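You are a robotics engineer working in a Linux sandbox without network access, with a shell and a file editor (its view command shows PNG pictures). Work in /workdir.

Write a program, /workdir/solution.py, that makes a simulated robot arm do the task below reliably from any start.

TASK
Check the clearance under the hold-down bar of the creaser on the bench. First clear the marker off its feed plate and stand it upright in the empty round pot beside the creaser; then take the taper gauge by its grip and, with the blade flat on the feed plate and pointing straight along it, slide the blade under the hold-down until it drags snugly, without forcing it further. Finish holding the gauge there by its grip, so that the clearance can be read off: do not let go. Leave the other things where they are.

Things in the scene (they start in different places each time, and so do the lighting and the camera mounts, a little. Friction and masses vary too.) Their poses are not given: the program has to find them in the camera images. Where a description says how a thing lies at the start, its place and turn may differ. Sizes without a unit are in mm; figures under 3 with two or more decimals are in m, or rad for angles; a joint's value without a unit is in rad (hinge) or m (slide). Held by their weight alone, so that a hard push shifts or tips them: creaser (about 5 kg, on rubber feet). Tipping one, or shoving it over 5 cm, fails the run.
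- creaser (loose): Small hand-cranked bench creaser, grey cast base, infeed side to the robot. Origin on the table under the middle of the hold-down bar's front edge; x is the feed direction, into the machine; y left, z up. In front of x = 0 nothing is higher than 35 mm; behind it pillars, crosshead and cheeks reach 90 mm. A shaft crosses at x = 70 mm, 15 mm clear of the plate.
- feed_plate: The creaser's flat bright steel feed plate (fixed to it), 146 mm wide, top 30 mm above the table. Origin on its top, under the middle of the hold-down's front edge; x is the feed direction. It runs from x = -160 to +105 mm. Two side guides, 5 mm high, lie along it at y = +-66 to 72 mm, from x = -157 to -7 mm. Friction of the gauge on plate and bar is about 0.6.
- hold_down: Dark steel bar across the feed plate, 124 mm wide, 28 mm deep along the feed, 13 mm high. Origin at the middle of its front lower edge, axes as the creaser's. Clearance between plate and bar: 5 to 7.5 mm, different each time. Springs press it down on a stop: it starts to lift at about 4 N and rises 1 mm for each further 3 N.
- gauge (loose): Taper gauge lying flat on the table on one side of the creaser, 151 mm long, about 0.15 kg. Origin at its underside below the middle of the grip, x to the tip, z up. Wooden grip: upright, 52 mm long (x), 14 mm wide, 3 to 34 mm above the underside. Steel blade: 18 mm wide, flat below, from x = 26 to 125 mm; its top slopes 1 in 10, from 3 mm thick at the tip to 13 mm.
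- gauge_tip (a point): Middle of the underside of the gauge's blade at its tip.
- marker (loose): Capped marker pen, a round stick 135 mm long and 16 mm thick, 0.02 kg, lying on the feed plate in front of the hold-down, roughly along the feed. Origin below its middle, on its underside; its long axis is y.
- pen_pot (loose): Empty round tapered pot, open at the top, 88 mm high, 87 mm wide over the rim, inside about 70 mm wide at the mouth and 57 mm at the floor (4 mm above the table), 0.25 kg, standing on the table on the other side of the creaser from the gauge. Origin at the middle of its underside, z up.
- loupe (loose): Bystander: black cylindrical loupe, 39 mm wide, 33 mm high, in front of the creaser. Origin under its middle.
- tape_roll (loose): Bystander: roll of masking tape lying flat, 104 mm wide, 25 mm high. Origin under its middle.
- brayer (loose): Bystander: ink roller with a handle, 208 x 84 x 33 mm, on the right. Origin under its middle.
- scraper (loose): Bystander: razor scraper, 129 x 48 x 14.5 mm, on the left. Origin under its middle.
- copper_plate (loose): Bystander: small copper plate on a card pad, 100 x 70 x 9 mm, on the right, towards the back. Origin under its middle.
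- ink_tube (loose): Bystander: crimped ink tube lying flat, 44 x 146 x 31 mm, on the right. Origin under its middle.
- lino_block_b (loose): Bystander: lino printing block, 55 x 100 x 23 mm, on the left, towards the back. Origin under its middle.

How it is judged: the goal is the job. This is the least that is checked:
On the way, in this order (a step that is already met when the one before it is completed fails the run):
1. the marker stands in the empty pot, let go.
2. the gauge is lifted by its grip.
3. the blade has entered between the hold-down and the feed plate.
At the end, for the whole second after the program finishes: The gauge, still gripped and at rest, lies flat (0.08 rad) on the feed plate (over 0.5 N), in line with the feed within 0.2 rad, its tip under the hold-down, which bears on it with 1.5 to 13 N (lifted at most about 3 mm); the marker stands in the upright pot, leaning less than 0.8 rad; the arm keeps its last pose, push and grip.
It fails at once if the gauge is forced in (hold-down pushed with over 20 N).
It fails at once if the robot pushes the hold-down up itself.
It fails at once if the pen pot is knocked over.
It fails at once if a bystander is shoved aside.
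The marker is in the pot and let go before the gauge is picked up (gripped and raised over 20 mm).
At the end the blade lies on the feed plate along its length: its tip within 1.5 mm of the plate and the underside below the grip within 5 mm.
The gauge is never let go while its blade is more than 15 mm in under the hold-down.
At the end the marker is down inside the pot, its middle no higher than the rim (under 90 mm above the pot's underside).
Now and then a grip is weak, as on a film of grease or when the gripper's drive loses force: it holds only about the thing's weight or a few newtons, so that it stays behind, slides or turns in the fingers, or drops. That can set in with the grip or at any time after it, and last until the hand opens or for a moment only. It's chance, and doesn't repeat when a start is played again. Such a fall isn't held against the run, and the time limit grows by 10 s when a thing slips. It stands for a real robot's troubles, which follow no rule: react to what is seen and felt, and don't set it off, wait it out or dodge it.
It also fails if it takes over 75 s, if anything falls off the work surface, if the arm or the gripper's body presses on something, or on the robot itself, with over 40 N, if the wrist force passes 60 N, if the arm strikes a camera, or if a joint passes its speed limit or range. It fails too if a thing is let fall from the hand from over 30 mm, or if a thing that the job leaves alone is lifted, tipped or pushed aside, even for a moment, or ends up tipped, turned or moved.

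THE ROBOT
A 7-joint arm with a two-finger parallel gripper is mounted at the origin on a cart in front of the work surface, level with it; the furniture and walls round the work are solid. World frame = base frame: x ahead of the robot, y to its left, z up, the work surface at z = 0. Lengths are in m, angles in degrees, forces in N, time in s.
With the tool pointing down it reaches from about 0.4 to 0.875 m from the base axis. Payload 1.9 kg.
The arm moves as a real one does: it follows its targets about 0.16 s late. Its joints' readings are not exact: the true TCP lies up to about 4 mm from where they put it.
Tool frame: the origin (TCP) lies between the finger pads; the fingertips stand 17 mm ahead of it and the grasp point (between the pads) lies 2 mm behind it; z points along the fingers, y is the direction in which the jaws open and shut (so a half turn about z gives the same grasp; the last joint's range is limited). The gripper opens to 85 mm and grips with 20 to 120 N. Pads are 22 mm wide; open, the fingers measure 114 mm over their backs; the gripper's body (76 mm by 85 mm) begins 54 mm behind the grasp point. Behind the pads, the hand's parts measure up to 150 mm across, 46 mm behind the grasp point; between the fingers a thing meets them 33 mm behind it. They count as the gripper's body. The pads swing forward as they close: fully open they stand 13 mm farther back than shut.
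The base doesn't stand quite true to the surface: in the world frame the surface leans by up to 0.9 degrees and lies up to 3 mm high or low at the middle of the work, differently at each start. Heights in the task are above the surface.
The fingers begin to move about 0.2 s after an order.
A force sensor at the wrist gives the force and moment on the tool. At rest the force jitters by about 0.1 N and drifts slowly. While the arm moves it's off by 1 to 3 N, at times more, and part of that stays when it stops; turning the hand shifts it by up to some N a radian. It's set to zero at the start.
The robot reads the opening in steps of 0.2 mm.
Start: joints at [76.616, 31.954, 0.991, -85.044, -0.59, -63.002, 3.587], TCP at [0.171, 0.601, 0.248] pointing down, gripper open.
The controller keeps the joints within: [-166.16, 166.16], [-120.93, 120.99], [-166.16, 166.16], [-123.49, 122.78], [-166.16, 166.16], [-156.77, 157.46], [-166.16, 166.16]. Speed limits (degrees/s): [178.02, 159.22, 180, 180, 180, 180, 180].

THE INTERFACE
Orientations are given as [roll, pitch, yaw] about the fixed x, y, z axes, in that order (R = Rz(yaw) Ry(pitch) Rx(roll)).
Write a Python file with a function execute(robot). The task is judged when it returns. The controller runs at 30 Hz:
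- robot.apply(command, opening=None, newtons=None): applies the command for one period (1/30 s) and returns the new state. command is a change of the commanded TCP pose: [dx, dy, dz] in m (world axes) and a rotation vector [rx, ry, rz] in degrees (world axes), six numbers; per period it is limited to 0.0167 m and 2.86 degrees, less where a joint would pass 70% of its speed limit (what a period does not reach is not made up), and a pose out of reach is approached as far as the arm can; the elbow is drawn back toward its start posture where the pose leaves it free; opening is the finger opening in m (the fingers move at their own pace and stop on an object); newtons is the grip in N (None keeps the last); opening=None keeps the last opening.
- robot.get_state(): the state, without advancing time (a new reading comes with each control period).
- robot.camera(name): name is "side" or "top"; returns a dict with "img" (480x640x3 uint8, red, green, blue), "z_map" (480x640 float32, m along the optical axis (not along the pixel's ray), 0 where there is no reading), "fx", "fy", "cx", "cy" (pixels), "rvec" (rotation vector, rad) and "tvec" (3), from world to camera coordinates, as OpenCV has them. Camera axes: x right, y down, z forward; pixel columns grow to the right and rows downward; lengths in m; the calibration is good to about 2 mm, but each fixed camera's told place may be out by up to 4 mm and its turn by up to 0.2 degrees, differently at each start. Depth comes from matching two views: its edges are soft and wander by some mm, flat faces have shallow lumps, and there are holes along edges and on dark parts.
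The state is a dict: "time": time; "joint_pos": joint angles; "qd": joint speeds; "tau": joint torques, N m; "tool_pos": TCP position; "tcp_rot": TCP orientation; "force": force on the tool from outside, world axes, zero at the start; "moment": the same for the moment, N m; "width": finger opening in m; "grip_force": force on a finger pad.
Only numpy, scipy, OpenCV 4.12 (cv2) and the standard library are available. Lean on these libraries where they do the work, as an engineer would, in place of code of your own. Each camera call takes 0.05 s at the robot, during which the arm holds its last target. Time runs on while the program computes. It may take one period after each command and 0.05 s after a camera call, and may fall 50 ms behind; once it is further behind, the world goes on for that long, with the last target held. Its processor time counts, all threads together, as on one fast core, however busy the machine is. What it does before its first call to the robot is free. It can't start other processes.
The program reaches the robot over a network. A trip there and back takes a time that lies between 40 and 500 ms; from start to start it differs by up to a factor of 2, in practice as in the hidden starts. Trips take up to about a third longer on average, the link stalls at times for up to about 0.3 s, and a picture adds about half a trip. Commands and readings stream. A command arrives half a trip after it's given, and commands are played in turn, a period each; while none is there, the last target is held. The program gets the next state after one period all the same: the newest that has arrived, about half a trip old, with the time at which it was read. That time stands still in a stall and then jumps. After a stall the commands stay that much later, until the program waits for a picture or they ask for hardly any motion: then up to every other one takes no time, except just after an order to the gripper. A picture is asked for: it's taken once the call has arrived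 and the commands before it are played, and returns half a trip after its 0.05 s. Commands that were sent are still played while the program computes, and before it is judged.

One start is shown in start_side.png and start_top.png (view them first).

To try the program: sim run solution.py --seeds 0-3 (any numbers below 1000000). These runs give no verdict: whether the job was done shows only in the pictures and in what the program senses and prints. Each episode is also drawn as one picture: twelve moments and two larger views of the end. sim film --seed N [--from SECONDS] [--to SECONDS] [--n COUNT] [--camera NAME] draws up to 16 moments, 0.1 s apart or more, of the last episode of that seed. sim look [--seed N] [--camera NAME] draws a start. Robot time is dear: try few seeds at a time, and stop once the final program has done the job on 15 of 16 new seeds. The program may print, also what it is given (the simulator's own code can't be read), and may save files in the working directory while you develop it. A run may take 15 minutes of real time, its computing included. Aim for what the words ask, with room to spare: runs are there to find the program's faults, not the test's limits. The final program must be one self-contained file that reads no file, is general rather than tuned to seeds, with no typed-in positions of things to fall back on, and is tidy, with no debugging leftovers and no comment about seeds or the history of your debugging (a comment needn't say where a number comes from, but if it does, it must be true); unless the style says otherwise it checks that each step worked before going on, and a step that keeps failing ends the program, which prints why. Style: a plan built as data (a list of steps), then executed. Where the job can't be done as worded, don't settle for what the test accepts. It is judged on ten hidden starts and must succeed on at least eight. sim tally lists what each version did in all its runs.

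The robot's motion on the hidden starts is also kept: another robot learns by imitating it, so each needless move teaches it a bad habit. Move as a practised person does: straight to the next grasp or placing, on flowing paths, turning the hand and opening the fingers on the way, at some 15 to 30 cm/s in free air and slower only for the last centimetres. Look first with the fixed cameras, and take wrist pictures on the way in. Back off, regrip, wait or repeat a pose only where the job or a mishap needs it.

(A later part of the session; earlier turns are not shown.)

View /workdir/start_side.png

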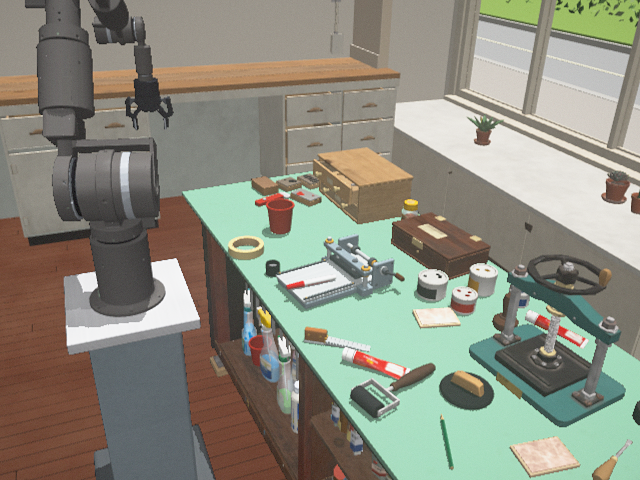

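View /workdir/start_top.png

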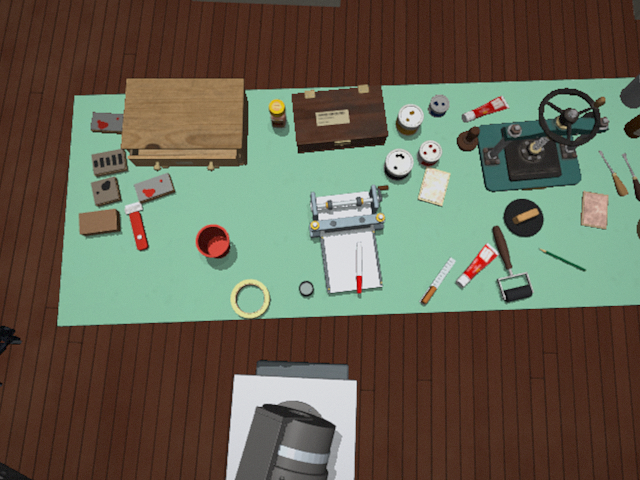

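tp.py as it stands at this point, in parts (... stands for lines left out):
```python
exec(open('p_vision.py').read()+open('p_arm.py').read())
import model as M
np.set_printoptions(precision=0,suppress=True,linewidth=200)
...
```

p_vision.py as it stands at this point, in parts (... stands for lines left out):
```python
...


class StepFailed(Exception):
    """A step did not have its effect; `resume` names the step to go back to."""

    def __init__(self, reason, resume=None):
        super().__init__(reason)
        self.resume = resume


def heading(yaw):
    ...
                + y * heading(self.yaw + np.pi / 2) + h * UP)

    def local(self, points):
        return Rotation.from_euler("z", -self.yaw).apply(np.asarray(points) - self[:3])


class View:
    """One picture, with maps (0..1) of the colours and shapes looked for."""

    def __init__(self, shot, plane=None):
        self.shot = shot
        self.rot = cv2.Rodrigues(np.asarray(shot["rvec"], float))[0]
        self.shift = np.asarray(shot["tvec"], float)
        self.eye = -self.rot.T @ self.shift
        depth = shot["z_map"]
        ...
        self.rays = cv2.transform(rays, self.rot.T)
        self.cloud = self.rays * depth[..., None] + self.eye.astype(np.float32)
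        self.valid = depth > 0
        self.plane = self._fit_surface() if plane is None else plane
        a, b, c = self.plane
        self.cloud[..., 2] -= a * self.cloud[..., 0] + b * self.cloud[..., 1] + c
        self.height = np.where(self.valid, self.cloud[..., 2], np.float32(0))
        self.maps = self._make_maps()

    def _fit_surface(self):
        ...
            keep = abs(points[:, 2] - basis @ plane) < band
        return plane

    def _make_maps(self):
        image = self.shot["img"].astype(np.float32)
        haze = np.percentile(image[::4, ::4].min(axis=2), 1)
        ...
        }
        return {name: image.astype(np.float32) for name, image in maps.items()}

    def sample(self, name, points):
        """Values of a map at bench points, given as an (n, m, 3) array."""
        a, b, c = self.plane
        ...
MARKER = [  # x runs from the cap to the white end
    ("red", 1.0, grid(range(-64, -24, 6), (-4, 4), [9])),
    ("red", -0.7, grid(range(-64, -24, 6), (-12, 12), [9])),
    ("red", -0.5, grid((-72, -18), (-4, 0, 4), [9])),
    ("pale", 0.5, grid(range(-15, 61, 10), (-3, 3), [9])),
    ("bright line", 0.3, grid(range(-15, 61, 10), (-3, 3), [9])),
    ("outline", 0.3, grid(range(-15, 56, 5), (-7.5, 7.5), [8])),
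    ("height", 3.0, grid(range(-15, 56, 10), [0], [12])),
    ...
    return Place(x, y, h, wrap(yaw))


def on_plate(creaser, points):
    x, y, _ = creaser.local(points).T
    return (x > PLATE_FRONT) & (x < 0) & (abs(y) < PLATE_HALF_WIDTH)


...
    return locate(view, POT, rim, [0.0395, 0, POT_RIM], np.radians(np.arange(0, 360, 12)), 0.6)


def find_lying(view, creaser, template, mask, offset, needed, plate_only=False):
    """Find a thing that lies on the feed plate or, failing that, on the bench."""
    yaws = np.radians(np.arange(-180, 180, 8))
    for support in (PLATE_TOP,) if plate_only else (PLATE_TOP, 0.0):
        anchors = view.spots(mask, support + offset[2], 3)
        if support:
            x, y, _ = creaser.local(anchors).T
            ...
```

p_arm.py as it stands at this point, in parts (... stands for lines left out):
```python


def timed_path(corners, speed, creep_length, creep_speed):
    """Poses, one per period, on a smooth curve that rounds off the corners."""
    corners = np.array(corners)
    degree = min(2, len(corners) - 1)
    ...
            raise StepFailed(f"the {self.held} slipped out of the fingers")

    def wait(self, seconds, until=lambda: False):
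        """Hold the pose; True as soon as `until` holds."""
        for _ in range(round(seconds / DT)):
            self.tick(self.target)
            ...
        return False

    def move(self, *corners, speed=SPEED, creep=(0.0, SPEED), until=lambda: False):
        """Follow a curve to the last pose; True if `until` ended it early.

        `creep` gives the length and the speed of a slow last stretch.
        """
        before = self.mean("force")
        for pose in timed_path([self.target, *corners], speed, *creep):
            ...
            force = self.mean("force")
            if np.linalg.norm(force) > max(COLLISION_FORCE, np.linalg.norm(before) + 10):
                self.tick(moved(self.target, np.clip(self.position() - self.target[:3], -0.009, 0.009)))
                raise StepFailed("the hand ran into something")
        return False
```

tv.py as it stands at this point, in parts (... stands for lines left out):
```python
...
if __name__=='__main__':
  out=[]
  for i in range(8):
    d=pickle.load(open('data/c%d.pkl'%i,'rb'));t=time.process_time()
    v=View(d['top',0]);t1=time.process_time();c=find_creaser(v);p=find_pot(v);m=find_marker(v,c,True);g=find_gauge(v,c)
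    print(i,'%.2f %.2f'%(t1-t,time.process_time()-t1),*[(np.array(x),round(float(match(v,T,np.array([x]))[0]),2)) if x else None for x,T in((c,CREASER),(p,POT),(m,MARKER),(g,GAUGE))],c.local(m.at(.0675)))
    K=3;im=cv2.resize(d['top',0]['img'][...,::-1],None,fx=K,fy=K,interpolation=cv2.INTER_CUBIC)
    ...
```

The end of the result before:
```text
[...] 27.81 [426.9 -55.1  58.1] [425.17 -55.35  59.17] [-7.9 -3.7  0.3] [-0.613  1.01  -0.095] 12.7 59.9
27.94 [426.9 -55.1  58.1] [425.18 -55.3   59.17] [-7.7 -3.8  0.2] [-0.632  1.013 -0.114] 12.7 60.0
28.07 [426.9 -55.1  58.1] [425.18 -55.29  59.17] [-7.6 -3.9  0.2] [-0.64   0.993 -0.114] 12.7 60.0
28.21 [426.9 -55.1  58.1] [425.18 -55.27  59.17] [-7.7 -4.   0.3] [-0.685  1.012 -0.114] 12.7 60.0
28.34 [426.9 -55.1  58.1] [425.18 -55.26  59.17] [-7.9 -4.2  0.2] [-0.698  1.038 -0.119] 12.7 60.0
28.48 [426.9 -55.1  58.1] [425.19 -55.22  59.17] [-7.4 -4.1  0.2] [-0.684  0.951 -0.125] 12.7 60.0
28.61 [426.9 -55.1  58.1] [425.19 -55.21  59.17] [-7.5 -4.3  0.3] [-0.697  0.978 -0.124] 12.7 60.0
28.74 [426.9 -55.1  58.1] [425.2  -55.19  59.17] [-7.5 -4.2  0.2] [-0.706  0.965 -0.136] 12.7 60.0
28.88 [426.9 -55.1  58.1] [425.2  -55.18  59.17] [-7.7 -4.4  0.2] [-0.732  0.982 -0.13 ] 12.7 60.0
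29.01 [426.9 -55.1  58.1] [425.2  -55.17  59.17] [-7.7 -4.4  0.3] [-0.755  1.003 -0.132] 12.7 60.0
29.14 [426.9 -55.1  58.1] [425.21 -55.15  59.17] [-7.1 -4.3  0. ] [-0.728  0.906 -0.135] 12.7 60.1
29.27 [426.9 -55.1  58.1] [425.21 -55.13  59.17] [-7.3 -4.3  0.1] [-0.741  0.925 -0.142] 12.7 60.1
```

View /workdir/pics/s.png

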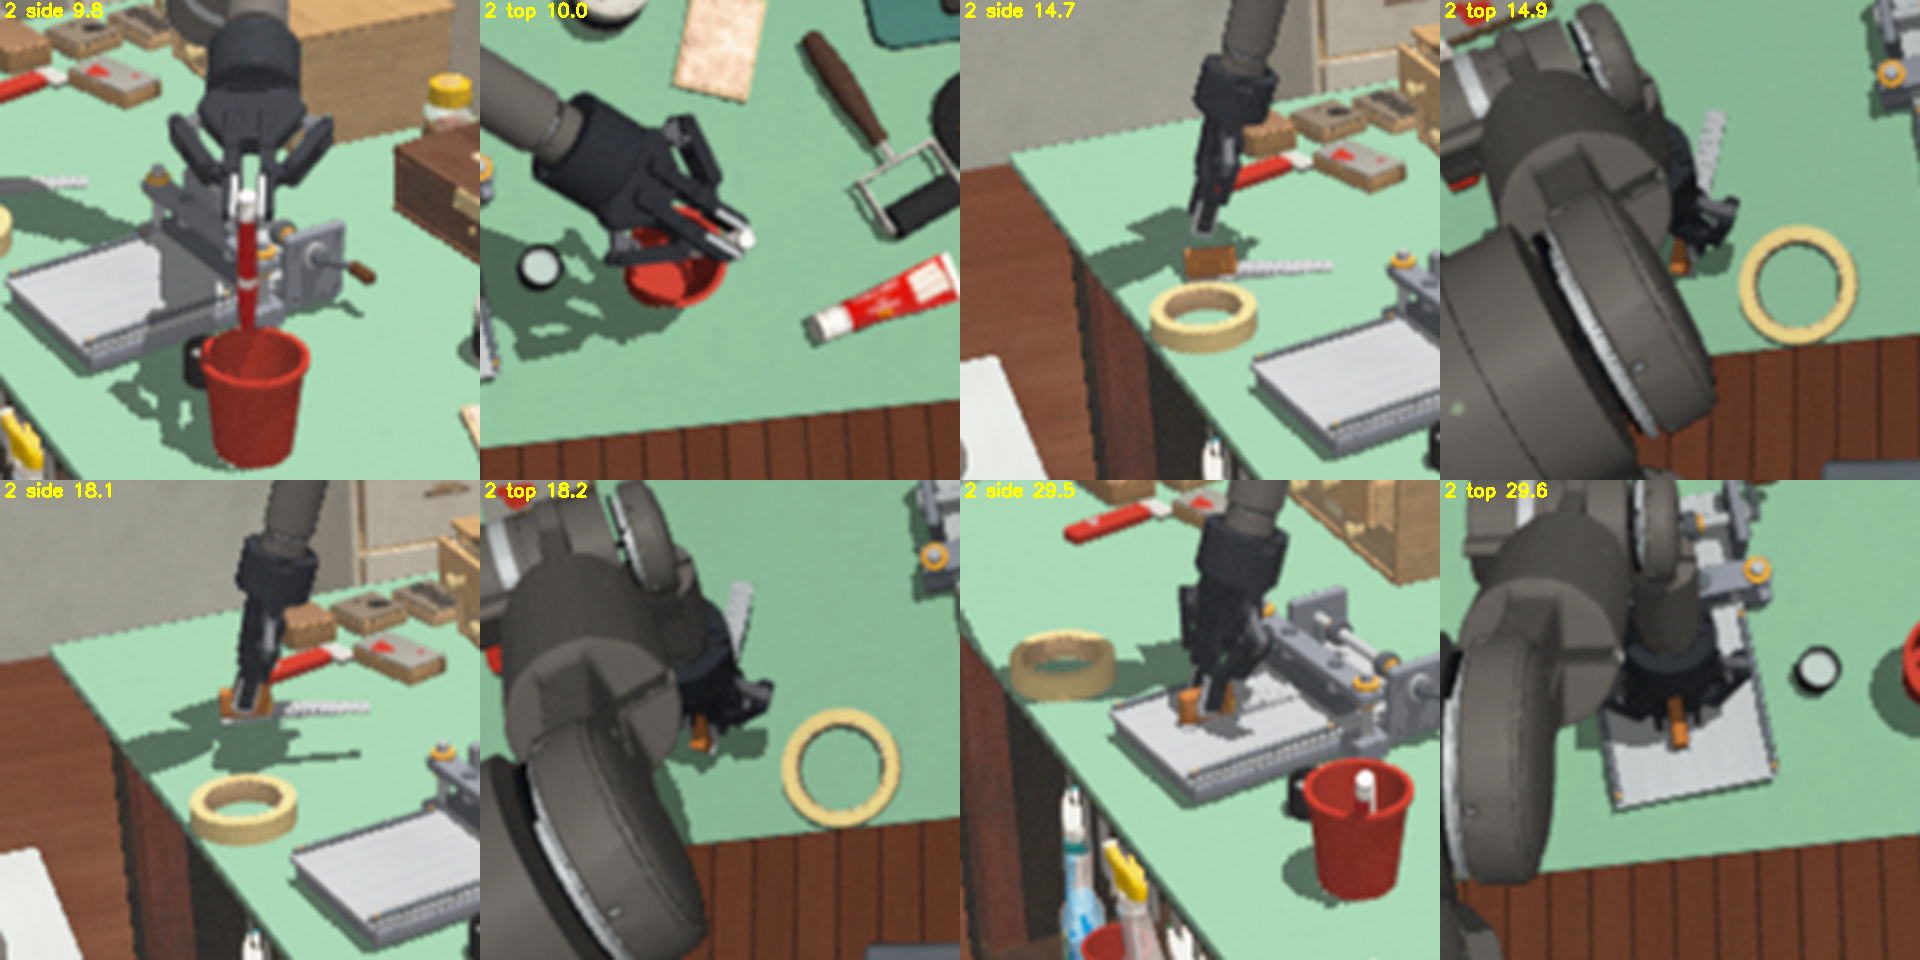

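```bash
cd /workdir; python3 - <<'E'
s=open('p_vision.py').read()
def rep(a,b):
    global s
    assert s.count(a)==1,a
    s=s.replace(a,b)
rep('''    """A step did not have its effect; `resume` names the step to go back to."""

    def __init__(self, reason, resume=None):
        super().__init__(reason)
        self.resume = resume
''','''    """A step did not have its effect."""
''')
rep('''    """One picture, with maps (0..1) of the colours and shapes looked for."""

    def __init__(self, shot, plane=None):''','''    """One picture, with maps (0..1) of the colours and shapes looked for.

    `first` is the same camera's view at the start, to tell what has changed.
    """

    def __init__(self, shot, first=None):''')
rep("self._fit_surface() if plane is None else plane","first.plane if first else self._fit_surface()")
rep("self.maps = self._make_maps()","self.maps = self._make_maps(first)")
a=s.index("    def _make_maps");b=s.index("    def sample")
s=s[:a]+'''    def _make_maps(self, first):
        image = self.shot["img"].astype(np.float32)
        haze = np.percentile(image[::4, ::4].min(axis=2), 1)
        r, g, b = cv2.split(np.maximum(image - np.float32(haze), 0))
        top = cv2.max(cv2.max(r, g), b) + 12
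        self.tones = grey, warm, yellow = (r + g + b) / 3, (r - g) / top, (g - b) / top
        grey0, warm0, yellow0 = (first or self).tones
        new = np.maximum(ramp(abs(warm - warm0) + abs(yellow - yellow0), 0.08, 0.16),
                         ramp(grey - grey0, 20, 45))
        green = ramp(-warm, 0.04, 0.16) * ramp(yellow, -0.02, 0.05)
        red = ramp(warm, 0.2, 0.45) * ramp(yellow, 0.2, 0.12)
        pale = (1 - green) * ramp(abs(warm) + abs(yellow), 0.3, 0.15) * ramp(grey, 60, 140)
        pen = np.maximum(pale, red * ramp(r, 50, 90))
        height = cv2.blur(np.clip(self.height, -0.01, 0.2), (3, 3))
        return {
            "new": new,
            "green": green,
            "red": red,
            "bright red": red * ramp(r - g, 30, 120),
            "wood": ramp(warm, 0.08, 0.2) * ramp(warm, 0.55, 0.45) * ramp(yellow, 0.1, 0.2),
            "brass": ramp(yellow, 0.15, 0.4) * ramp(warm, -0.12, -0.04),
            "pale": pale,
            "pen": pen,
            "new pen": pen * new,
            "outline": ramp(cv2.morphologyEx(grey, cv2.MORPH_BLACKHAT, np.ones((5, 5))), 3, 40),
            "bright line": ramp(cv2.morphologyEx(grey, cv2.MORPH_TOPHAT, np.ones((9, 9))), 3, 40),
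            "height": np.minimum(height * 10, 1),
            "obstacle": cv2.dilate(height, np.ones((3, 3))),
        }

'''+s[b:]
rep('''    ("red", -0.5, grid((-72, -18), (-4, 0, 4), [9])),
    ("pale", 0.5, grid(range(-15, 61, 10), (-3, 3), [9])),
''','''    ("red", -0.6, grid((-72, -19, 60, 75, 90), (-4, 0, 4), [9])),
    ("red", -0.3, grid([-72], (-4, 0, 4), [9])),
    ("pen", 0.8, grid(range(-15, 66, 10), (-3, 3), [9])),
''')
a=s.index("def find_lying")
s=s[:a]+'''def find_lying(view, creaser, template, offset, searches, needed):
    """Find a thing lying flat; `searches` pairs a support height with a pixel mask."""
    yaws = np.radians(np.arange(-180, 180, 8))
    for support, mask in searches:
        anchors = view.spots(mask, support + offset[2], 3)
        if support:
            anchors = anchors[on_plate(creaser, anchors, margin=0.05)]
        place = locate(view, template, anchors, offset, yaws, needed)
        if place and on_plate(creaser, place.at()) == bool(support):
            return place
    return None


def find_marker(view, creaser):
    """The marker on the plate, or wherever else it has newly come to lie."""
    red = (view.maps["bright red"] > 0.4) & (view.height < 0.06)
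    cap = [(CAP_LENGTH - MARKER_LENGTH) / 2, 0, MARKER_RADIUS]
    searches = [(PLATE_TOP, red), (0.0, red & (view.maps["new"] > 0.5))]
    return find_lying(view, creaser, MARKER, cap, searches, 1.4)


def find_gauge(view, creaser):
    wood = (view.maps["wood"] > 0.7) & (view.height > 0.012) & (view.height < 0.07)
    return find_lying(view, creaser, GAUGE, [0, 0, 0.03], [(PLATE_TOP, wood), (0.0, wood)], 1.3)


def stick_scores(view, name, starts, ends, slack):
    """How well thin sticks between bench points stand out in a map (at most 1).

    Each may lie up to `slack` across the line of sight from where it is given.
    """
    def unit(vectors):
        return vectors / (np.linalg.norm(vectors, axis=-1, keepdims=True) + 1e-9)

    sight = unit(starts.mean(axis=0) - view.eye)
    right = unit(np.cross(sight, UP))
    along = unit(ends - starts)[:, None]
    across = 0.014 * unit(np.cross(along, sight))
    line = np.linspace(starts, ends, 8, axis=1)
    points = np.concatenate([line, line + across, line - across, ends[:, None] + 0.008 * along], axis=1)
    weights = np.r_[np.full(8, 1 / 8), np.full(16, -0.7 / 16), -0.12]
    offsets = np.unique(np.linspace(-slack, slack, 5))
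    return np.max([view.sample(name, points + a * right + b * np.cross(sight, right)) @ weights
                   for a, b in itertools.product(offsets, repeat=2)], axis=0)


def marker_in_pot(view, pot):
    """Whether the marker's upper end shows where it would if it stood in the pot."""
    leans, yaws = np.radians(np.mgrid[0:40:4, 0:360:8].reshape(2, -1, 1))
    outward = np.c_[np.cos(yaws), np.sin(yaws), 0 * yaws]
    along = np.sin(leans) * outward + np.cos(leans) * UP
    ends = pot.at(h=POT_FLOOR) - 0.02 * outward + MARKER_LENGTH * along
    return stick_scores(view, "new pen", ends - 0.028 * along, ends, 0.002).max() > 0.4
'''
rep('''def on_plate(creaser, points):
    x, y, _ = creaser.local(points).T
    return (x > PLATE_FRONT) & (x < 0) & (abs(y) < PLATE_HALF_WIDTH)''','''def on_plate(creaser, points, margin=0.0):
    x, y, _ = creaser.local(points).T
    return (x > PLATE_FRONT - margin) & (x < 0) & (abs(y) < PLATE_HALF_WIDTH + margin)''')
rep("return Rotation.from_euler(\"z\", -self.yaw).apply(np.asarray(points) - self[:3])","return (np.asarray(points) - self[:3]) @ Rotation.from_euler(\"z\", self.yaw).as_matrix()")
rep('''        anchors = view.spots(mask, support''','''        anchors = view.spots(mask, support''')
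open('p_vision.py','w').write(s)
E
cat > p_arm.py <<'E'


# --------------------------------------------------------------------------
# Moving. A hand pose is (x, y, h, yaw, tilt, roll): the TCP as a bench point,
# with the fingers pointing down and the wrist leaning by `tilt` towards `yaw`.
# --------------------------------------------------------------------------

SPEED, TURN_RATE, ACCELERATION = 0.28, np.radians(70), 0.7
FOLLOW_LAG = 0.25           # s from sending a target to reading the hand there
COLLISION_FORCE = 30.0
EMPTY_WIDTH = 0.006
FLIP = Rotation.from_euler("x", np.pi)
SENSOR_BACK = 0.175         # force sensor behind the TCP
WRIST_BACK = 0.305          # wrist centre behind the TCP
SHOULDER = np.array([0.0, 0.0, 0.301])
WRIST_REACH = (0.45, 0.88)  # from the shoulder
HAND_OUTLINE = np.r_[grid((-11, 11), (-33, -22, 22, 33), [2]),
                     grid((-15, 15), (-50, 50), [-25]),
                     grid((-15, 15), (-70, -50, 50, 70), [-48]),
                     grid((-38, 0, 38), (-35, 0, 35), (-56, -90))]


def hand(point, yaw, tilt):
    return np.r_[point, yaw, tilt, 0.0]


def moved(pose, shift):
    return pose + np.r_[shift, 0, 0, 0]


def attitude(pose):
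    return Rotation.from_euler("ZYX", pose[3:]) * FLIP


def on_hand(pose, points):
    """Bench points of points given in the tool frame."""
    return pose[:3] + attitude(pose).apply(points)


def in_hand(pose, points):
    """Bench points in the tool frame."""
    return attitude(pose).inv().apply(points - pose[:3])


def within_reach(pose):
    distance = np.linalg.norm(on_hand(pose, [0, 0, -WRIST_BACK]) - SHOULDER)
    return WRIST_REACH[0] < distance < WRIST_REACH[1]


def timed_path(corners, speed, creep_length, creep_speed):
    """Poses, one per period, on a smooth curve that rounds off the corners."""
    corners = np.array(corners)
    degree = min(2, len(corners) - 1)
    knots = np.r_[[0] * degree, np.linspace(0, 1, len(corners) - degree + 1), [1] * degree]
    curve = BSpline(knots, corners, degree)
    shares = np.linspace(0, 1, 300)
    steps = np.diff(curve(shares), axis=0) * np.repeat([1, speed / TURN_RATE], 3)
    lengths = np.linalg.norm(steps.reshape(-1, 2, 3), axis=2).max(axis=1) + 1e-9
    along = np.r_[0, np.cumsum(lengths)]
    bend = np.linalg.norm(np.diff(steps / lengths[:, None], axis=0), axis=1) / lengths[1:]
    limit = np.r_[0, np.minimum(speed, np.sqrt(1.5 * ACCELERATION / (bend + 1e-9))), 0]
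    limit = np.minimum(limit, creep_speed + 8 * np.maximum(along[-1] - along - creep_length, 0))
    pace = np.sqrt((limit ** 2 + 2 * ACCELERATION * abs(along[:, None] - along)).min(axis=1))
    times = np.r_[0, np.cumsum(2 * lengths / (pace[1:] + pace[:-1]))]
    timed = np.interp(np.arange(-1, times[-1] / DT + 2) * DT, times, shares)
    return curve(np.r_[gaussian_filter1d(timed, 1.0, mode="nearest")[1:-1], 1.0])


class Arm:
    """Streams hand poses to the robot and keeps its readings."""

    def __init__(self, robot, plane):
        self.robot = robot
        self.plane = np.array(plane, float)
        self.lean = Rotation.from_rotvec([plane[1], -plane[0], 0])
        self.states = [robot.get_state()]
        self.stale = 0
        self.target = self.pose()
        self.opening = self.newtons = None
        self.held = None

    @property
    def state(self):
        return self.states[-1]

    def read(self, state):
        if state["time"] > self.state["time"]:
            self.states.append(state)
            self.stale = 0
        else:
            self.stale += 1

    def position(self):
        x, y, z = self.state["tool_pos"]
        return np.array([x, y, z - self.plane @ [x, y, 1]])

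    def pose(self):
        turn = Rotation.from_euler("xyz", self.state["tcp_rot"], degrees=True)
        return np.r_[self.position(), (self.lean.inv() * turn * FLIP).as_euler("ZYX")]

    def mean(self, key, count=2, ago=0):
        """Mean of `count` readings, the last of them `ago` readings back."""
        end = max(len(self.states) - ago, 1)
        return np.mean([state[key] for state in self.states[max(end - count, 0):end]], axis=0)

    def wrench(self, count=2, ago=0):
        """Force and moment at the sensor, along (ahead, left, up) of the hand's yaw."""
        turn = Rotation.from_euler("z", -self.pose()[3])
        return turn.apply([self.mean("force", count, ago), self.mean("moment", count, ago)])

    def raise_surface(self, rise):
        self.plane[2] += rise
        self.target = moved(self.target, -rise * UP)

    def tick(self, pose):
        shift = pose[:3] - self.target[:3]
        shift[2] += self.plane[:2] @ shift[:2]
        turn = self.lean.apply((attitude(pose) * attitude(self.target).inv()).as_rotvec())
        self.read(self.robot.apply(np.r_[shift, np.degrees(turn)], self.opening, self.newtons))
        self.target = np.array(pose)
        if self.held and self.state["width"] < EMPTY_WIDTH:
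            lost, self.held = self.held, None
            raise StepFailed(f"the {lost} slipped out of the fingers")

    def wait(self, seconds, until=lambda: False):
        """Hold the pose; True as soon as `until` holds."""
        for _ in range(round(seconds / DT)):
            self.tick(self.target)
            if until():
                return True
        return False

    def behind(self, lead, speed):
        """Whether the readings are too old to feel one's way on at this speed."""
        return self.stale > 1 or lead > 0.002 + 1.5 * FOLLOW_LAG * speed

    def move(self, *corners, speed=SPEED, creep=(0.0, SPEED), until=lambda: False):
        """Follow a curve to the last pose; True if `until` ended it early.

        `creep` gives the length and the speed of a slow last stretch downward.
        """
        allowed = max(COLLISION_FORCE, np.linalg.norm(self.mean("force")) + 15)
        for pose in timed_path([self.target, *corners], speed, *creep):
            creeping = np.linalg.norm(pose[:3] - corners[-1][:3]) < creep[0] - 0.002
            for _ in range(15):
                waiting = creeping and self.behind(self.position()[2] - self.target[2], creep[1])
                self.tick(self.target if waiting else pose)
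                if until():
                    return True
                if not waiting:
                    break
            if np.linalg.norm(self.mean("force")) > allowed:
                self.move_back()
                raise StepFailed("the hand ran into something")
        return False

    def move_back(self):
        """Take the target back to where the hand is, at once."""
        for shift in [(self.position() - self.target[:3]) / 4] * 4:
            self.tick(moved(self.target, shift))

    def make_up(self):
        """At rest: accept what the controller dropped of the commands, if anything."""
        pose = self.pose()
        turned = (attitude(pose) * attitude(self.target).inv()).magnitude()
        if turned > 0.03 or np.linalg.norm(pose[:3] - self.target[:3]) > 0.006:
            pose[3] = self.target[3] + wrap(pose[3] - self.target[3])
            self.target = pose

    def feel_down(self, *corners, reach, speed, load, threshold=2.0):
        """Come down on the last pose, creeping from `reach` above it to as far below.

        Returns whether `load`, a function of the change in the wrench, passed
        the threshold; the hand has then touched.
        """
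        goal = corners[-1]

        def touched():
            height = self.position()[2] - goal[2]
            if height > reach + 0.012:
                return False
            margin = 1 if height < reach + 0.001 else 2.5
            return load(self.wrench() - self.wrench(5, ago=7)) > margin * threshold

        return (self.move(*corners[:-1], moved(goal, reach * UP), moved(goal, -reach * UP),
                          creep=(2 * reach, speed), until=touched)
                or self.wait(0.4, until=touched))
E
cat > p_steps.py <<'E'


# --------------------------------------------------------------------------
# The job.
# --------------------------------------------------------------------------

MARKER_OPENING, MARKER_GRIP = 0.040, 30.0
MARKER_INSET = 0.025                # grasp this far from the end that goes up
POT_TILT = np.radians(-67)          # the hand's greatest tilt over the pot
GAUGE_OPENING, GAUGE_GRIP = 0.044, 40.0
GAUGE_GRASP = np.array([0.004, 0.0, 0.027])     # TCP in the gauge's frame
GAUGE_TILT = np.radians(20)         # keeps the wrist in reach at the plate's near end
NOSE_DOWN = np.radians(0.5)         # the tip lands first and cannot catch on the bar
CARRY_HEIGHT = PLATE_TOP + 0.025    # of the gauge's underside
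TRAVEL_HEIGHT = 0.19                # of the TCP, clear of the marker in the pot
FRICTION = 0.6
HEEL_LOAD = 1.5                     # keeps the gauge flat on the plate
SNUG_DRAG = 4.0                     # the bar is about to lift off its stop
START_DEPTH, MIN_DEPTH, MAX_DEPTH = -0.012, 0.008, 0.064    # of the tip under the bar


class Job:
    """What is known about the scene, shared by the steps."""

    def __init__(self, robot):
        self.robot = robot
        self.arm = None
        self.first = {}                     # each camera's view at the start
        self.top = None                     # latest clear view from above
        self.creaser = self.pot = self.marker = self.gauge = None
        self.home_yaw = None                # bearing of the arm at the start
        self.pivot = self.low_end = None    # ends of the hanging marker, tool frame
        self.gauge_pose = None              # hand pose in which the gauge was taken
        self.grip_height = None             # TCP above the gauge's underside
        self.grip_width = None
        self.hanging = None                 # wrench with the gauge free in the air
        self.trim = 0.0                     # height correction while sliding

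    def look(self, camera):
        shot = self.robot.camera(camera)
        if self.arm:
            self.arm.read(self.robot.get_state())
        return View(shot, self.first.get(camera))


def require(found, reason):
    if not found:
        raise StepFailed(reason)
    return found


def bearing(point):
    return np.arctan2(point[1], point[0])


def upward_force(wrench):
    return wrench[0, 2]


def heel_force(wrench):
    """The share of the support that acts below the grip, not at the gauge's tip."""
    (ahead, _, up), (_, pitch, _) = wrench
    behind = SENSOR_BACK * np.sin(GAUGE_TILT)
    below = SENSOR_BACK * np.cos(GAUGE_TILT) + GAUGE_GRASP[2]
    return up + (pitch + ahead * below - up * behind) / (GAUGE_TIP - GAUGE_GRASP[0])


def bar_drag(wrench):
    """The resistance to sliding beyond that of the hand's own load on the plate."""
    ahead, _, up = wrench[0]
    return -ahead - FRICTION * max(up, 0)


def arc(start, goal, rise):
    """Corners of a path that leaves upward, passes at travel height and comes down on `goal`."""
    corners = [moved(goal, rise * UP), moved(goal, 0.03 * UP)]
    if np.linalg.norm(goal[:2] - start[:2]) > 0.15:
        middle = (start + corners[0]) / 2
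        middle[:2] *= max(1, 0.5 / np.linalg.norm(middle[:2]))
        middle[2] = max(middle[2], TRAVEL_HEIGHT + 0.02)
        corners.insert(0, middle)
    return corners


def shut_fingers(arm, newtons):
    arm.opening, arm.newtons = 0.0, newtons
    arm.tick(arm.target)


def await_grip(arm, thing):
    """Wait for the fingers to stop, and check that they hold the thing firmly."""
    def stopped():
        still = abs(arm.mean("width", 1) - arm.mean("width", 1, ago=2)) < 0.0005
        return still and arm.state["width"] < 0.025 and arm.state["grip_force"] > 0.5 * arm.newtons

    firm = arm.wait(1.2, until=stopped)
    require(arm.state["width"] > EMPTY_WIDTH, f"the fingers closed beside the {thing}")
    require(firm, f"the grip on the {thing} is weak")
    arm.held = thing


def let_go(arm, opening):
    arm.held, arm.opening = None, opening
    require(arm.wait(1.5, until=lambda: arm.state["width"] > 0.02), "the fingers did not open")


def shift_in_hand(job, views, name, pivot, ends, slides):
    """Turn about the pads and slide along itself of a held stick, as the views show them.

    `ends` are the ends of the stick's visible part, in the tool frame.
    """
    turns, slides = (values.ravel() for values in np.meshgrid(np.radians(np.arange(-21, 100, 3)), slides))
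    rotations = Rotation.from_euler("y", turns)
    along = (ends[1] - ends[0]) / np.linalg.norm(ends[1] - ends[0])
    pose = job.arm.pose()
    starts, tips = (on_hand(pose, pivot + rotations.apply(end - pivot + slides[:, None] * along))
                    for end in ends)
    scores = sum(stick_scores(view, name, starts, tips, 0.007) for view in views)
    unmoved = scores[(abs(turns) < 0.06) & (abs(slides) < 0.009)].max()
    best = scores.argmax()
    if scores[best] < max(0.4, unmoved + 0.1):
        return 0.0, 0.0
    return turns[best], slides[best]


def survey(job):
    job.arm, job.first = None, {}
    job.first = {camera: job.look(camera) for camera in ("top", "side")}
    job.top = top = job.first["top"]
    job.creaser = require(find_creaser(top), "the creaser is not to be seen")
    job.pot = require(find_pot(top), "the pot is not to be seen")
    job.marker = require(find_marker(top, job.creaser), "the marker is not to be seen")
    job.gauge = require(find_gauge(top, job.creaser), "the gauge is not to be seen")
    # The surface lies within 3 mm of z = 0, which is closer than the cameras can tell.
    middle = np.r_[job.creaser[:2], 1]
    seen = np.mean([view.plane @ middle for view in job.first.values()])
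    plane = top.plane.copy()
    plane[2] += np.clip(0.4 * seen, -0.003, 0.003) - plane @ middle
    job.arm = Arm(job.robot, plane)
    job.home_yaw = bearing(job.arm.target)


def marker_grasp(job):
    """The grasp near one end of the marker that leaves the hand room, and that end's sign."""
    marker = job.marker
    far = 1 if heading(marker.yaw) @ marker.at() > 0 else -1
    options = []
    for tilt, end in itertools.product(np.radians([10, 25, 40]), (far, -far)):
        spot = marker.at(end * (MARKER_LENGTH / 2 - MARKER_INSET))
        support = PLATE_TOP * on_plate(job.creaser, spot, margin=0.005)
        yaw = bearing(spot) + wrap(marker.yaw + (end < 0) * np.pi - bearing(spot))
        fingertips = 0.0155 * np.cos(tilt) + 0.011 * np.sin(tilt)
        spot = np.r_[spot[:2], support + fingertips] + (fingertips - 0.005) * np.tan(tilt) * heading(yaw)
        pose = hand(spot, yaw, tilt)
        if within_reach(pose) and abs(yaw - bearing(spot)) < np.radians(140):
            outline = on_hand(pose, HAND_OUTLINE)
            overlap = (job.top.sample("obstacle", outline[None])[0] - outline[:, 2]).max()
            options.append((max(overlap, 0.004), len(options), pose, end))
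    return min(require(options, "the marker lies out of reach"))[2:]


def grasp_marker(job):
    """Feel for the surface beside the marker with the fingertips, then close on it."""
    arm = job.arm
    pose, end = marker_grasp(job)
    arm.opening = MARKER_OPENING
    touched = arm.feel_down(*arc(arm.target, pose, 0.12), pose, reach=0.007, speed=0.006, load=upward_force)
    require(touched, "the fingertips felt no surface by the marker")
    rise = arm.position()[2] - pose[2]
    # The pads swing forward as they close, so the hand gives way first.
    arm.tick(moved(pose, (rise + 0.0045) * UP))
    if abs(rise) < 0.008:
        arm.raise_surface(rise)
    arm.wait(0.07)
    shut_fingers(arm, MARKER_GRIP)
    await_grip(arm, "marker")
    along = -heading(pose[3])
    pivot = job.marker.at(end * (MARKER_LENGTH / 2 - MARKER_INSET))
    pivot[2] = arm.position()[2] - 0.012
    job.pivot, job.low_end = in_hand(arm.pose(), [pivot, pivot + (MARKER_LENGTH - MARKER_INSET) * along]) * [1, 0, 1]


def pot_pose(job, height):
    """Hand pose that holds the marker near upright, its low end at `height` over the pot.

    The wrist stays on the creaser's side of the pot, where it is well within reach.
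    """
    yaw = bearing(job.pot) + np.radians(85) * np.sign(job.pot.y - job.creaser.y)
    x, _, z = job.low_end - job.pivot
    upright = np.arctan2(x, z)
    tilt = max(upright, POT_TILT)
    back = 0.035 * np.tan(tilt - upright) * ramp(height, POT_RIM, POT_FLOOR)
    pose = hand(job.pot.at(h=height) - back * heading(yaw), yaw, tilt)
    return moved(pose, -attitude(pose).apply(job.low_end))


def carry_marker(job):
    """Lift the marker and swing it upright on the way to the pot."""
    arm = job.arm
    goal = pot_pose(job, POT_RIM + 0.025)
    lifted = moved(arm.target, (0.13 - arm.target[2]) * UP)
    if np.linalg.norm(lifted[:2] - job.pot[:2]) < 0.18:
        lifted[2] = goal[2]
    middle = (lifted + goal) / 2
    middle[2:5] = goal[2] + 0.02, 0.2 * lifted[3] + 0.8 * goal[3], np.radians(-5)
    arm.move(lifted, middle, goal)


def aim_marker(job):
    """See how the marker hangs in the fingers, and correct the hand if it has shifted."""
    arm = job.arm
    for _ in range(4):
        views = [job.look("side"), job.look("top")]
        arm.make_up()
        stick = job.low_end - job.pivot
        turn, slide = shift_in_hand(job, views, "new pen", job.pivot, [job.pivot + 0.2 * stick, job.low_end],
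                                    np.arange(-0.024, 0.025, 0.008))
        job.low_end = job.pivot + Rotation.from_euler("y", turn).apply(stick) * (1 + slide / np.linalg.norm(stick))
        goal = pot_pose(job, POT_RIM + 0.025)
        if np.allclose(goal, arm.target, atol=0.001):
            return
        print(f"the marker has turned {np.degrees(turn):.0f} deg and slid {slide * 1000:.0f} mm in the fingers")
        arm.move(moved((arm.target + goal) / 2, 0.1 * abs(turn) * UP), goal)
        arm.wait(0.2)
    raise StepFailed("the marker keeps shifting in the fingers")


def stand_marker(job):
    """Lower the marker until it meets the pot's floor, and let go."""
    arm = job.arm
    floor = pot_pose(job, POT_FLOOR + 0.003)
    arm.feel_down(pot_pose(job, POT_RIM - 0.02), floor, reach=0.007, speed=0.018, load=upward_force, threshold=1.2)
    arm.held, arm.opening = None, MARKER_OPENING
    arm.move_back()
    let_go(arm, MARKER_OPENING)


def reach_gauge(job):
    """Go from wherever the hand is to the gauge's grip, and start closing on it."""
    arm, gauge = job.arm, job.gauge
    yaw = bearing(gauge) + wrap(gauge.yaw - bearing(gauge))
    pose = hand(gauge.at(*GAUGE_GRASP), yaw, GAUGE_TILT)
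    require(within_reach(pose), "the gauge lies out of reach")
    arm.opening = GAUGE_OPENING
    leave = [] if arm.target[2] > TRAVEL_HEIGHT else [clear_of_pot(arm.target)]
    arm.move(*leave, *arc(leave[0] if leave else arm.target, pose, 0.12), pose, creep=(0.002, 0.04))
    shut_fingers(arm, GAUGE_GRIP)


def clear_of_pot(pose):
    """The pose drawn back and up, so that the open fingers leave what they held."""
    back = attitude(pose).apply([0, 0, -0.04])
    return moved(pose, back + max(TRAVEL_HEIGHT - pose[2] - back[2], 0.02) * UP)


def confirm_marker(job):
    """Look into the pot while the fingers close, before the gauge is lifted."""
    require(marker_in_pot(job.look("top"), job.pot), "the marker is not in the pot")


def lift_gauge(job):
    """Lift the gauge, and check that it has not sagged in the fingers."""
    arm, gauge = job.arm, job.gauge
    await_grip(arm, "gauge")
    job.grip_height = arm.position()[2] - gauge.h
    job.grip_width = arm.state["width"]
    blade = in_hand(arm.pose(), [gauge.at(0.04, 0, 0.007), gauge.at(GAUGE_TIP, 0, 0.002)]) * [1, 0, 1]
    depth = job.creaser.local(gauge.at(GAUGE_TIP))[0]
    if gauge.h and depth > START_DEPTH / 2:
        arm.move(moved(arm.target, (START_DEPTH - depth) * heading(job.creaser.yaw)), speed=0.03)
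    job.gauge_pose = arm.target
    arm.move(moved(arm.target, (CARRY_HEIGHT - gauge.h) * UP), speed=0.2)
    turn, _ = shift_in_hand(job, [job.look("side")], "pale", np.zeros(3), blade, [-0.008, 0, 0.008])
    require(abs(turn) < 0.1, "the gauge has turned in the fingers")


def plate_pose(job, depth, sideways=0.0, lift=0.0):
    """Hand pose with the gauge along the feed and its tip `depth` under the bar."""
    point = job.creaser.at(depth - GAUGE_TIP + GAUGE_GRASP[0], sideways, PLATE_TOP + job.grip_height + lift)
    return hand(point, job.creaser.yaw, GAUGE_TILT + NOSE_DOWN)


def carry_route(job):
    """Corners that bring the blade over the plate in front of the pillars."""
    lift = CARRY_HEIGHT - PLATE_TOP
    side = job.creaser.local(job.gauge_pose[:3])[1]
    beside = [plate_pose(job, -0.03, np.sign(side) * 0.15, lift)] if abs(side) > 0.15 else []
    return beside + [plate_pose(job, -0.022, 0.0, lift + 0.005)]


def lay_gauge(job):
    """Carry the gauge to the plate and set it down flat, just short of the bar."""
    arm = job.arm
    steady = arm.wrench(3)[1]

    def knocked():
        beside = abs(job.creaser.local(arm.position())[1]) > 0.02
        require(not (beside and np.linalg.norm(arm.wrench()[1] - steady) > 0.35), "the blade caught on something")

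    speed = 0.004
    touched = arm.feel_down(*carry_route(job), plate_pose(job, START_DEPTH, lift=0.012), plate_pose(job, START_DEPTH),
                            reach=0.004, speed=speed, load=heel_force, watch=knocked)
    require(touched, "the gauge did not meet the plate")
    job.hanging = min((arm.wrench(4, ago) for ago in range(3, 16, 2)), key=upward_force)
    job.trim = arm.target[2] + FOLLOW_LAG * speed - plate_pose(job, START_DEPTH)[2]
    for relief in (0.001, 0.001, 0.0):
        arm.tick(plate_pose(job, START_DEPTH, lift=job.trim + relief))


def glide(job, depth):
    """One period of sliding, with the hand's load on the plate kept light."""
    excess = np.clip(heel_force(job.arm.wrench() - job.hanging) - HEEL_LOAD, -3, 12)
    job.trim = np.clip(job.trim + 0.00015 * excess * DT, -0.007, 0.02)
    job.arm.tick(plate_pose(job, depth, lift=job.trim + 0.00003 * excess))


def tip_depth(job, point):
    return job.creaser.local(point[:3])[0] + GAUGE_TIP - GAUGE_GRASP[0]


def slide_gauge(job):
    """Slide the blade under the bar until it drags, and hold it there."""
    arm = job.arm
    depth, speed = START_DEPTH, 0.0
    for _ in range(round(15 / DT)):
        reached = tip_depth(job, arm.position())
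        if bar_drag(arm.wrench() - job.hanging) > SNUG_DRAG + 4 * (reached < MIN_DEPTH):
            break
        require(reached < MAX_DEPTH, "the blade met no drag; the gauge must have slid in the fingers")
        require(arm.state["width"] < job.grip_width + 0.003, "the fingers slid off the grip")
        speed = min(speed + 0.04 * DT, 0.014)
        if not arm.behind(depth - reached, speed):
            depth += speed * DT
        glide(job, depth)
    else:
        raise StepFailed("the hand makes no headway")
    if reached < MIN_DEPTH:
        arm.move_back()
        raise StepFailed("the blade's tip butted against the bar")
    for depth in depth + np.cumsum(np.linspace(speed, 0, 8)) * DT:
        glide(job, depth)
    for _ in range(12):
        glide(job, depth)


def confirm_snug(job):
    arm = job.arm
    arm.wait(0.2)
    wrench = arm.wrench(5) - job.hanging
    print(f"blade about {tip_depth(job, arm.position()) * 1000:.0f} mm under the bar, "
          f"drag {bar_drag(wrench):.1f} N, load on the plate {upward_force(wrench):.1f} N")


# Recoveries. Each leaves the hand empty and returns the step to go on with.

def look_again(job):
    return "survey the bench"


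def search(job, find):
    """Swing the arm out of the top camera's way, farther if need be, until `find` succeeds."""
    arm = job.arm
    for yaw in (min(bearing(arm.target) + 0.9, job.home_yaw), job.home_yaw):
        raised = clear_of_pot(arm.target)
        aside = hand(0.58 * heading(yaw) + 0.25 * UP, yaw / 2, 0.0)
        if np.linalg.norm(aside[:2] - raised[:2]) > 0.03:
            middle = (raised + aside) / 2
            middle[:3] = 0.55 * heading((bearing(raised) + yaw) / 2) + 0.26 * UP
            arm.move(raised, middle, aside)
        arm.wait(0.3)
        job.top = job.look("top")
        arm.make_up()
        found = find(job.top)
        if found:
            return found
    return None


def recover_marker(job):
    arm = job.arm
    if arm.held:
        return "stand the marker in the pot"
    let_go(arm, MARKER_OPENING)
    found = search(job, lambda view: find_marker(view, job.creaser) or marker_in_pot(view, job.pot))
    require(found, "the marker is nowhere to be seen")
    job.pot = find_pot(job.top) or job.pot
    if isinstance(found, Place):
        job.marker = found
        return "grasp the marker"
    return "reach for the gauge"


def recover_gauge(job):
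    let_go(job.arm, GAUGE_OPENING)
    job.gauge = require(search(job, lambda view: find_gauge(view, job.creaser)),
                        "the gauge is not to be seen lying flat")
    return "reach for the gauge"


def put_gauge_back(job):
    """Set the gauge down where it was taken, to grip it afresh."""
    arm = job.arm
    if arm.held:
        above = moved(job.gauge_pose, (CARRY_HEIGHT - job.gauge.h) * UP)
        far = np.linalg.norm(above[:2] - arm.target[:2]) > 0.1
        route = carry_route(job)[:-1] if far else []
        try:
            arm.feel_down(*route, above, job.gauge_pose, reach=0.006, speed=0.008, load=heel_force)
            arm.tick(moved(arm.target, 0.003 * UP))
        except StepFailed as failure:
            print(f"while putting the gauge back: {failure}")
    return recover_gauge(job)


def withdraw_gauge(job):
    """Draw the blade out from under the bar before gripping afresh."""
    if job.arm.held:
        for depth in np.arange(tip_depth(job, job.arm.target), START_DEPTH - 0.005, -0.025 * DT):
            glide(job, depth)
        job.arm.wait(0.3)
    return recover_gauge(job)


Step = namedtuple("Step", "name action recovery")
PLAN = [
    Step("survey the bench", survey, look_again),
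    Step("grasp the marker", grasp_marker, recover_marker),
    Step("carry the marker to the pot", carry_marker, recover_marker),
    Step("aim the marker at the pot", aim_marker, recover_marker),
    Step("stand the marker in the pot", stand_marker, recover_marker),
    Step("reach for the gauge", reach_gauge, recover_gauge),
    Step("confirm the marker is in the pot", confirm_marker, recover_marker),
    Step("lift the gauge", lift_gauge, put_gauge_back),
    Step("lay the gauge on the plate", lay_gauge, put_gauge_back),
    Step("slide the blade under the bar", slide_gauge, withdraw_gauge),
    Step("confirm the snug fit", confirm_snug, withdraw_gauge),
]
MAX_TRIES = 3


def execute(robot):
    job = Job(robot)
    names = [step.name for step in PLAN]
    failures = Counter()
    index = 0
    while index < len(PLAN):
        step = PLAN[index]
        try:
            step.action(job)
            index += 1
        except StepFailed as failure:
            print(f"{step.name}: {failure}")
            failures[step.name] += 1
            try:
                require(failures[step.name] < MAX_TRIES, f"it failed {MAX_TRIES} times")
                index = names.index(step.recovery(job))
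            except StepFailed as reason:
                print(f"giving up at '{step.name}': {reason}")
                return
    print("done: the gauge is held snug under the hold-down")
E
python3 - <<'E'
s=open('/workdir/p_arm.py').read()
s=s.replace("load, threshold=2.0):","load, threshold=2.0, watch=lambda: None):").replace("""        the threshold; the hand has then touched.
""","""        the threshold; the hand has then touched. `watch` is called every period.
""").replace("        def touched():\n","        def touched():\n            watch()\n")
open('/workdir/p_arm.py','w').write(s)
E
cat > p_dev.py <<'E'

_execute=execute
def FAULT(s,o,n,job): return o,n
def execute(robot):
    import pickle,os,time
    J=[];ev=[]
    class P:
        def __init__(s): s.L=[];s.I=[];s.c=np.zeros(3);s.step=''
        def get_state(s): return robot.get_state()
        def apply(s,c,o=None,n=None):
            o,n=FAULT(s,o,n,J[-1])
            st=robot.apply(c,o,n);s.c=s.c+c[:3];s.L.append((s.c,o,st));return st
        def camera(s,n):
            im=robot.camera(n);s.I.append((n,im,robot.get_state()));return im
    p=P()
    def W(st):
        def f(job):
            J.append(job);p.step=st.name;p.k0=len(p.L);ev.append('%s %.1f'%(st.action.__name__,robot.get_state()['time']));st.action(job)
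            if st.action is survey: print(*[np.round(x,3) for x in(job.creaser,job.pot,job.marker,job.gauge)]);p.pl=job.arm.plane[2]
            if st.action is grasp_marker: print('rise %.1f w %.1f'%((job.arm.plane[2]-p.pl)*1e3,job.arm.state['width']*1e3))
            if st.action is lay_gauge: print('trim %.1f'%(job.trim*1e3))
        return st._replace(action=f)
    PLAN[:]=[W(s) for s in PLAN]
    try:
        _execute(p);ev.append('end %.1f'%robot.get_state()['time'])
        job=J[-1];job.arm.wait(1.1)
        if job.hanging is not None:
            w=job.arm.wrench(5)-job.hanging;print('after: drag %.1f up %.1f heel %.1f'%(bar_drag(w),w[0,2],heel_force(w)))
    finally:
        k='%d'%(time.time()*1000%1e7);print('log',k,'|',', '.join(ev))
        pickle.dump((p.L,p.I),open('/workdir/logs/r%s.pkl'%k,'wb'))
E
cat > build.sh <<'E'
cd /workdir; cat p_vision.py p_arm.py p_steps.py > solution.py; cat solution.py p_dev.py $1 > dev.py
E
sh build.sh; sed -i 's/find_marker(v,c,True)/find_marker(v,c)/' tv.py; OMP_NUM_THREADS=1 python3 tv.py
cat > t3.py <<'E'
exec(open('solution.py').read());import pickle
for i in range(8):
    d=pickle.load(open('data/c%d.pkl'%i,'rb'))
    class R:
        def camera(s,n): return d[n,0]
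        def get_state(s): return d['s']
    j=Job(R());survey(j);p,e=marker_grasp(j);o=on_hand(p,HAND_OUTLINE);ov=j.top.sample('obstacle',o[None])[0]-o[:,2];print(p.round(3),e,ov.max().round(4),ov.argmax(),j.arm.plane@[.55,0,1],{v.dtype.name for v in j.top.maps.values()})
E
python3 t3.py
```

```text
0 0.09 0.26 (array([ 0.64 ,  0.052,  0.   , -0.195]), 1.62) (array([ 0.5  ,  0.305, -0.   , -2.639]), 1.12) (array([ 0.552,  0.088,  0.03 , -0.063]), 2.59) (array([ 0.463, -0.326,  0.   , -0.565]), 2.37) [-0.026  0.027  0.03 ]
1 0.08 0.20 (array([ 0.535, -0.016,  0.   ,  0.032]), 1.67) (array([ 0.54 ,  0.311,  0.   , -0.056]), 1.22) (array([ 0.434, -0.023,  0.03 , -0.139]), 2.53) (array([ 0.442, -0.293,  0.   , -0.23 ]), 2.38) [-0.034 -0.015  0.03 ]
2 0.06 0.22 (array([ 0.521, -0.038,  0.   ,  0.175]), 1.61) (array([ 0.468, -0.286,  0.   , -0.279]), 1.18) (array([ 0.422, -0.06 ,  0.03 ,  0.125]), 2.59) (array([ 0.379,  0.235,  0.   , -0.195]), 2.15) [-0.034 -0.007  0.03 ]
3 0.07 0.21 (array([ 0.536, -0.054, -0.   , -0.15 ]), 1.66) (array([ 0.577,  0.427,  0.   , -2.178]), 1.21) (array([ 0.443, -0.028,  0.03 , -0.377]), 2.47) (array([ 0.409, -0.262,  0.   , -0.377]), 2.43) [-0.03  -0.003  0.03 ]
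4 0.05 0.19 (array([ 0.553, -0.01 , -0.   , -0.171]), 1.55) (array([0.499, 0.362, 0.   , 1.061]), 1.06) (array([ 0.46 ,  0.   ,  0.03 , -0.251]), 2.65) (array([ 0.417, -0.285,  0.   , -0.482]), 2.36) [-0.026 -0.011  0.03 ]
5 0.05 0.18 (array([ 0.586, -0.026, -0.   , -0.094]), 1.62) (array([ 0.527,  0.317,  0.   , -0.873]), 1.19) (array([ 0.483, -0.021,  0.03 , -0.314]), 2.64) (array([ 0.47 , -0.254,  0.   , -0.391]), 2.34) [-0.037 -0.02   0.03 ]
6 0.05 0.13 (array([ 0.515, -0.042,  0.   , -0.056]), 1.62) (array([ 0.516,  0.223,  0.   , -2.388]), 1.1) (array([ 0.425, -0.033,  0.03 , -0.132]), 2.51) (array([ 0.447, -0.328,  0.   ,  0.489]), 2.26) [-0.023 -0.001  0.03 ]
7 0.05 0.19 (array([ 0.578, -0.089,  0.   , -0.119]), 1.65) (array([ 0.4  , -0.219,  0.   ,  0.377]), 1.19) (array([ 0.482, -0.062,  0.03 ,  0.042]), 2.52) (array([ 0.537,  0.234,  0.   , -0.412]), 2.31) [-0.032  0.026  0.03 ]
[ 0.597  0.085  0.047 -0.063  0.175  0.   ] 1 -0.0095 5 -0.000351536740754747 {'float32'}
[ 0.479 -0.029  0.047 -0.139  0.175  0.   ] 1 -0.0078 7 -0.0009755548050631065 {'float32'}
[ 0.467 -0.054  0.047  0.125  0.175  0.   ] 1 -0.01 4 -0.00019144363343028166 {'float32'}
[ 0.485 -0.044  0.047 -0.377  0.175  0.   ] 1 -0.0122 5 0.0014503498958257379 {'float32'}
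[ 0.503 -0.011  0.047 -0.251  0.175  0.   ] 1 -0.013 5 0.0008932020430345742 {'float32'}
[ 0.526 -0.035  0.047 -0.314  0.175  0.   ] 1 -0.0113 4 -0.00021995914453907693 {'float32'}
[ 0.47  -0.039  0.047 -0.132  0.175  0.   ] 1 -0.0131 5 0.0013479833093220399 {'float32'}
[ 0.526 -0.06   0.047  0.042  0.175  0.   ] 1 -0.0126 4 0.0023232188485804474 {'float32'}
```

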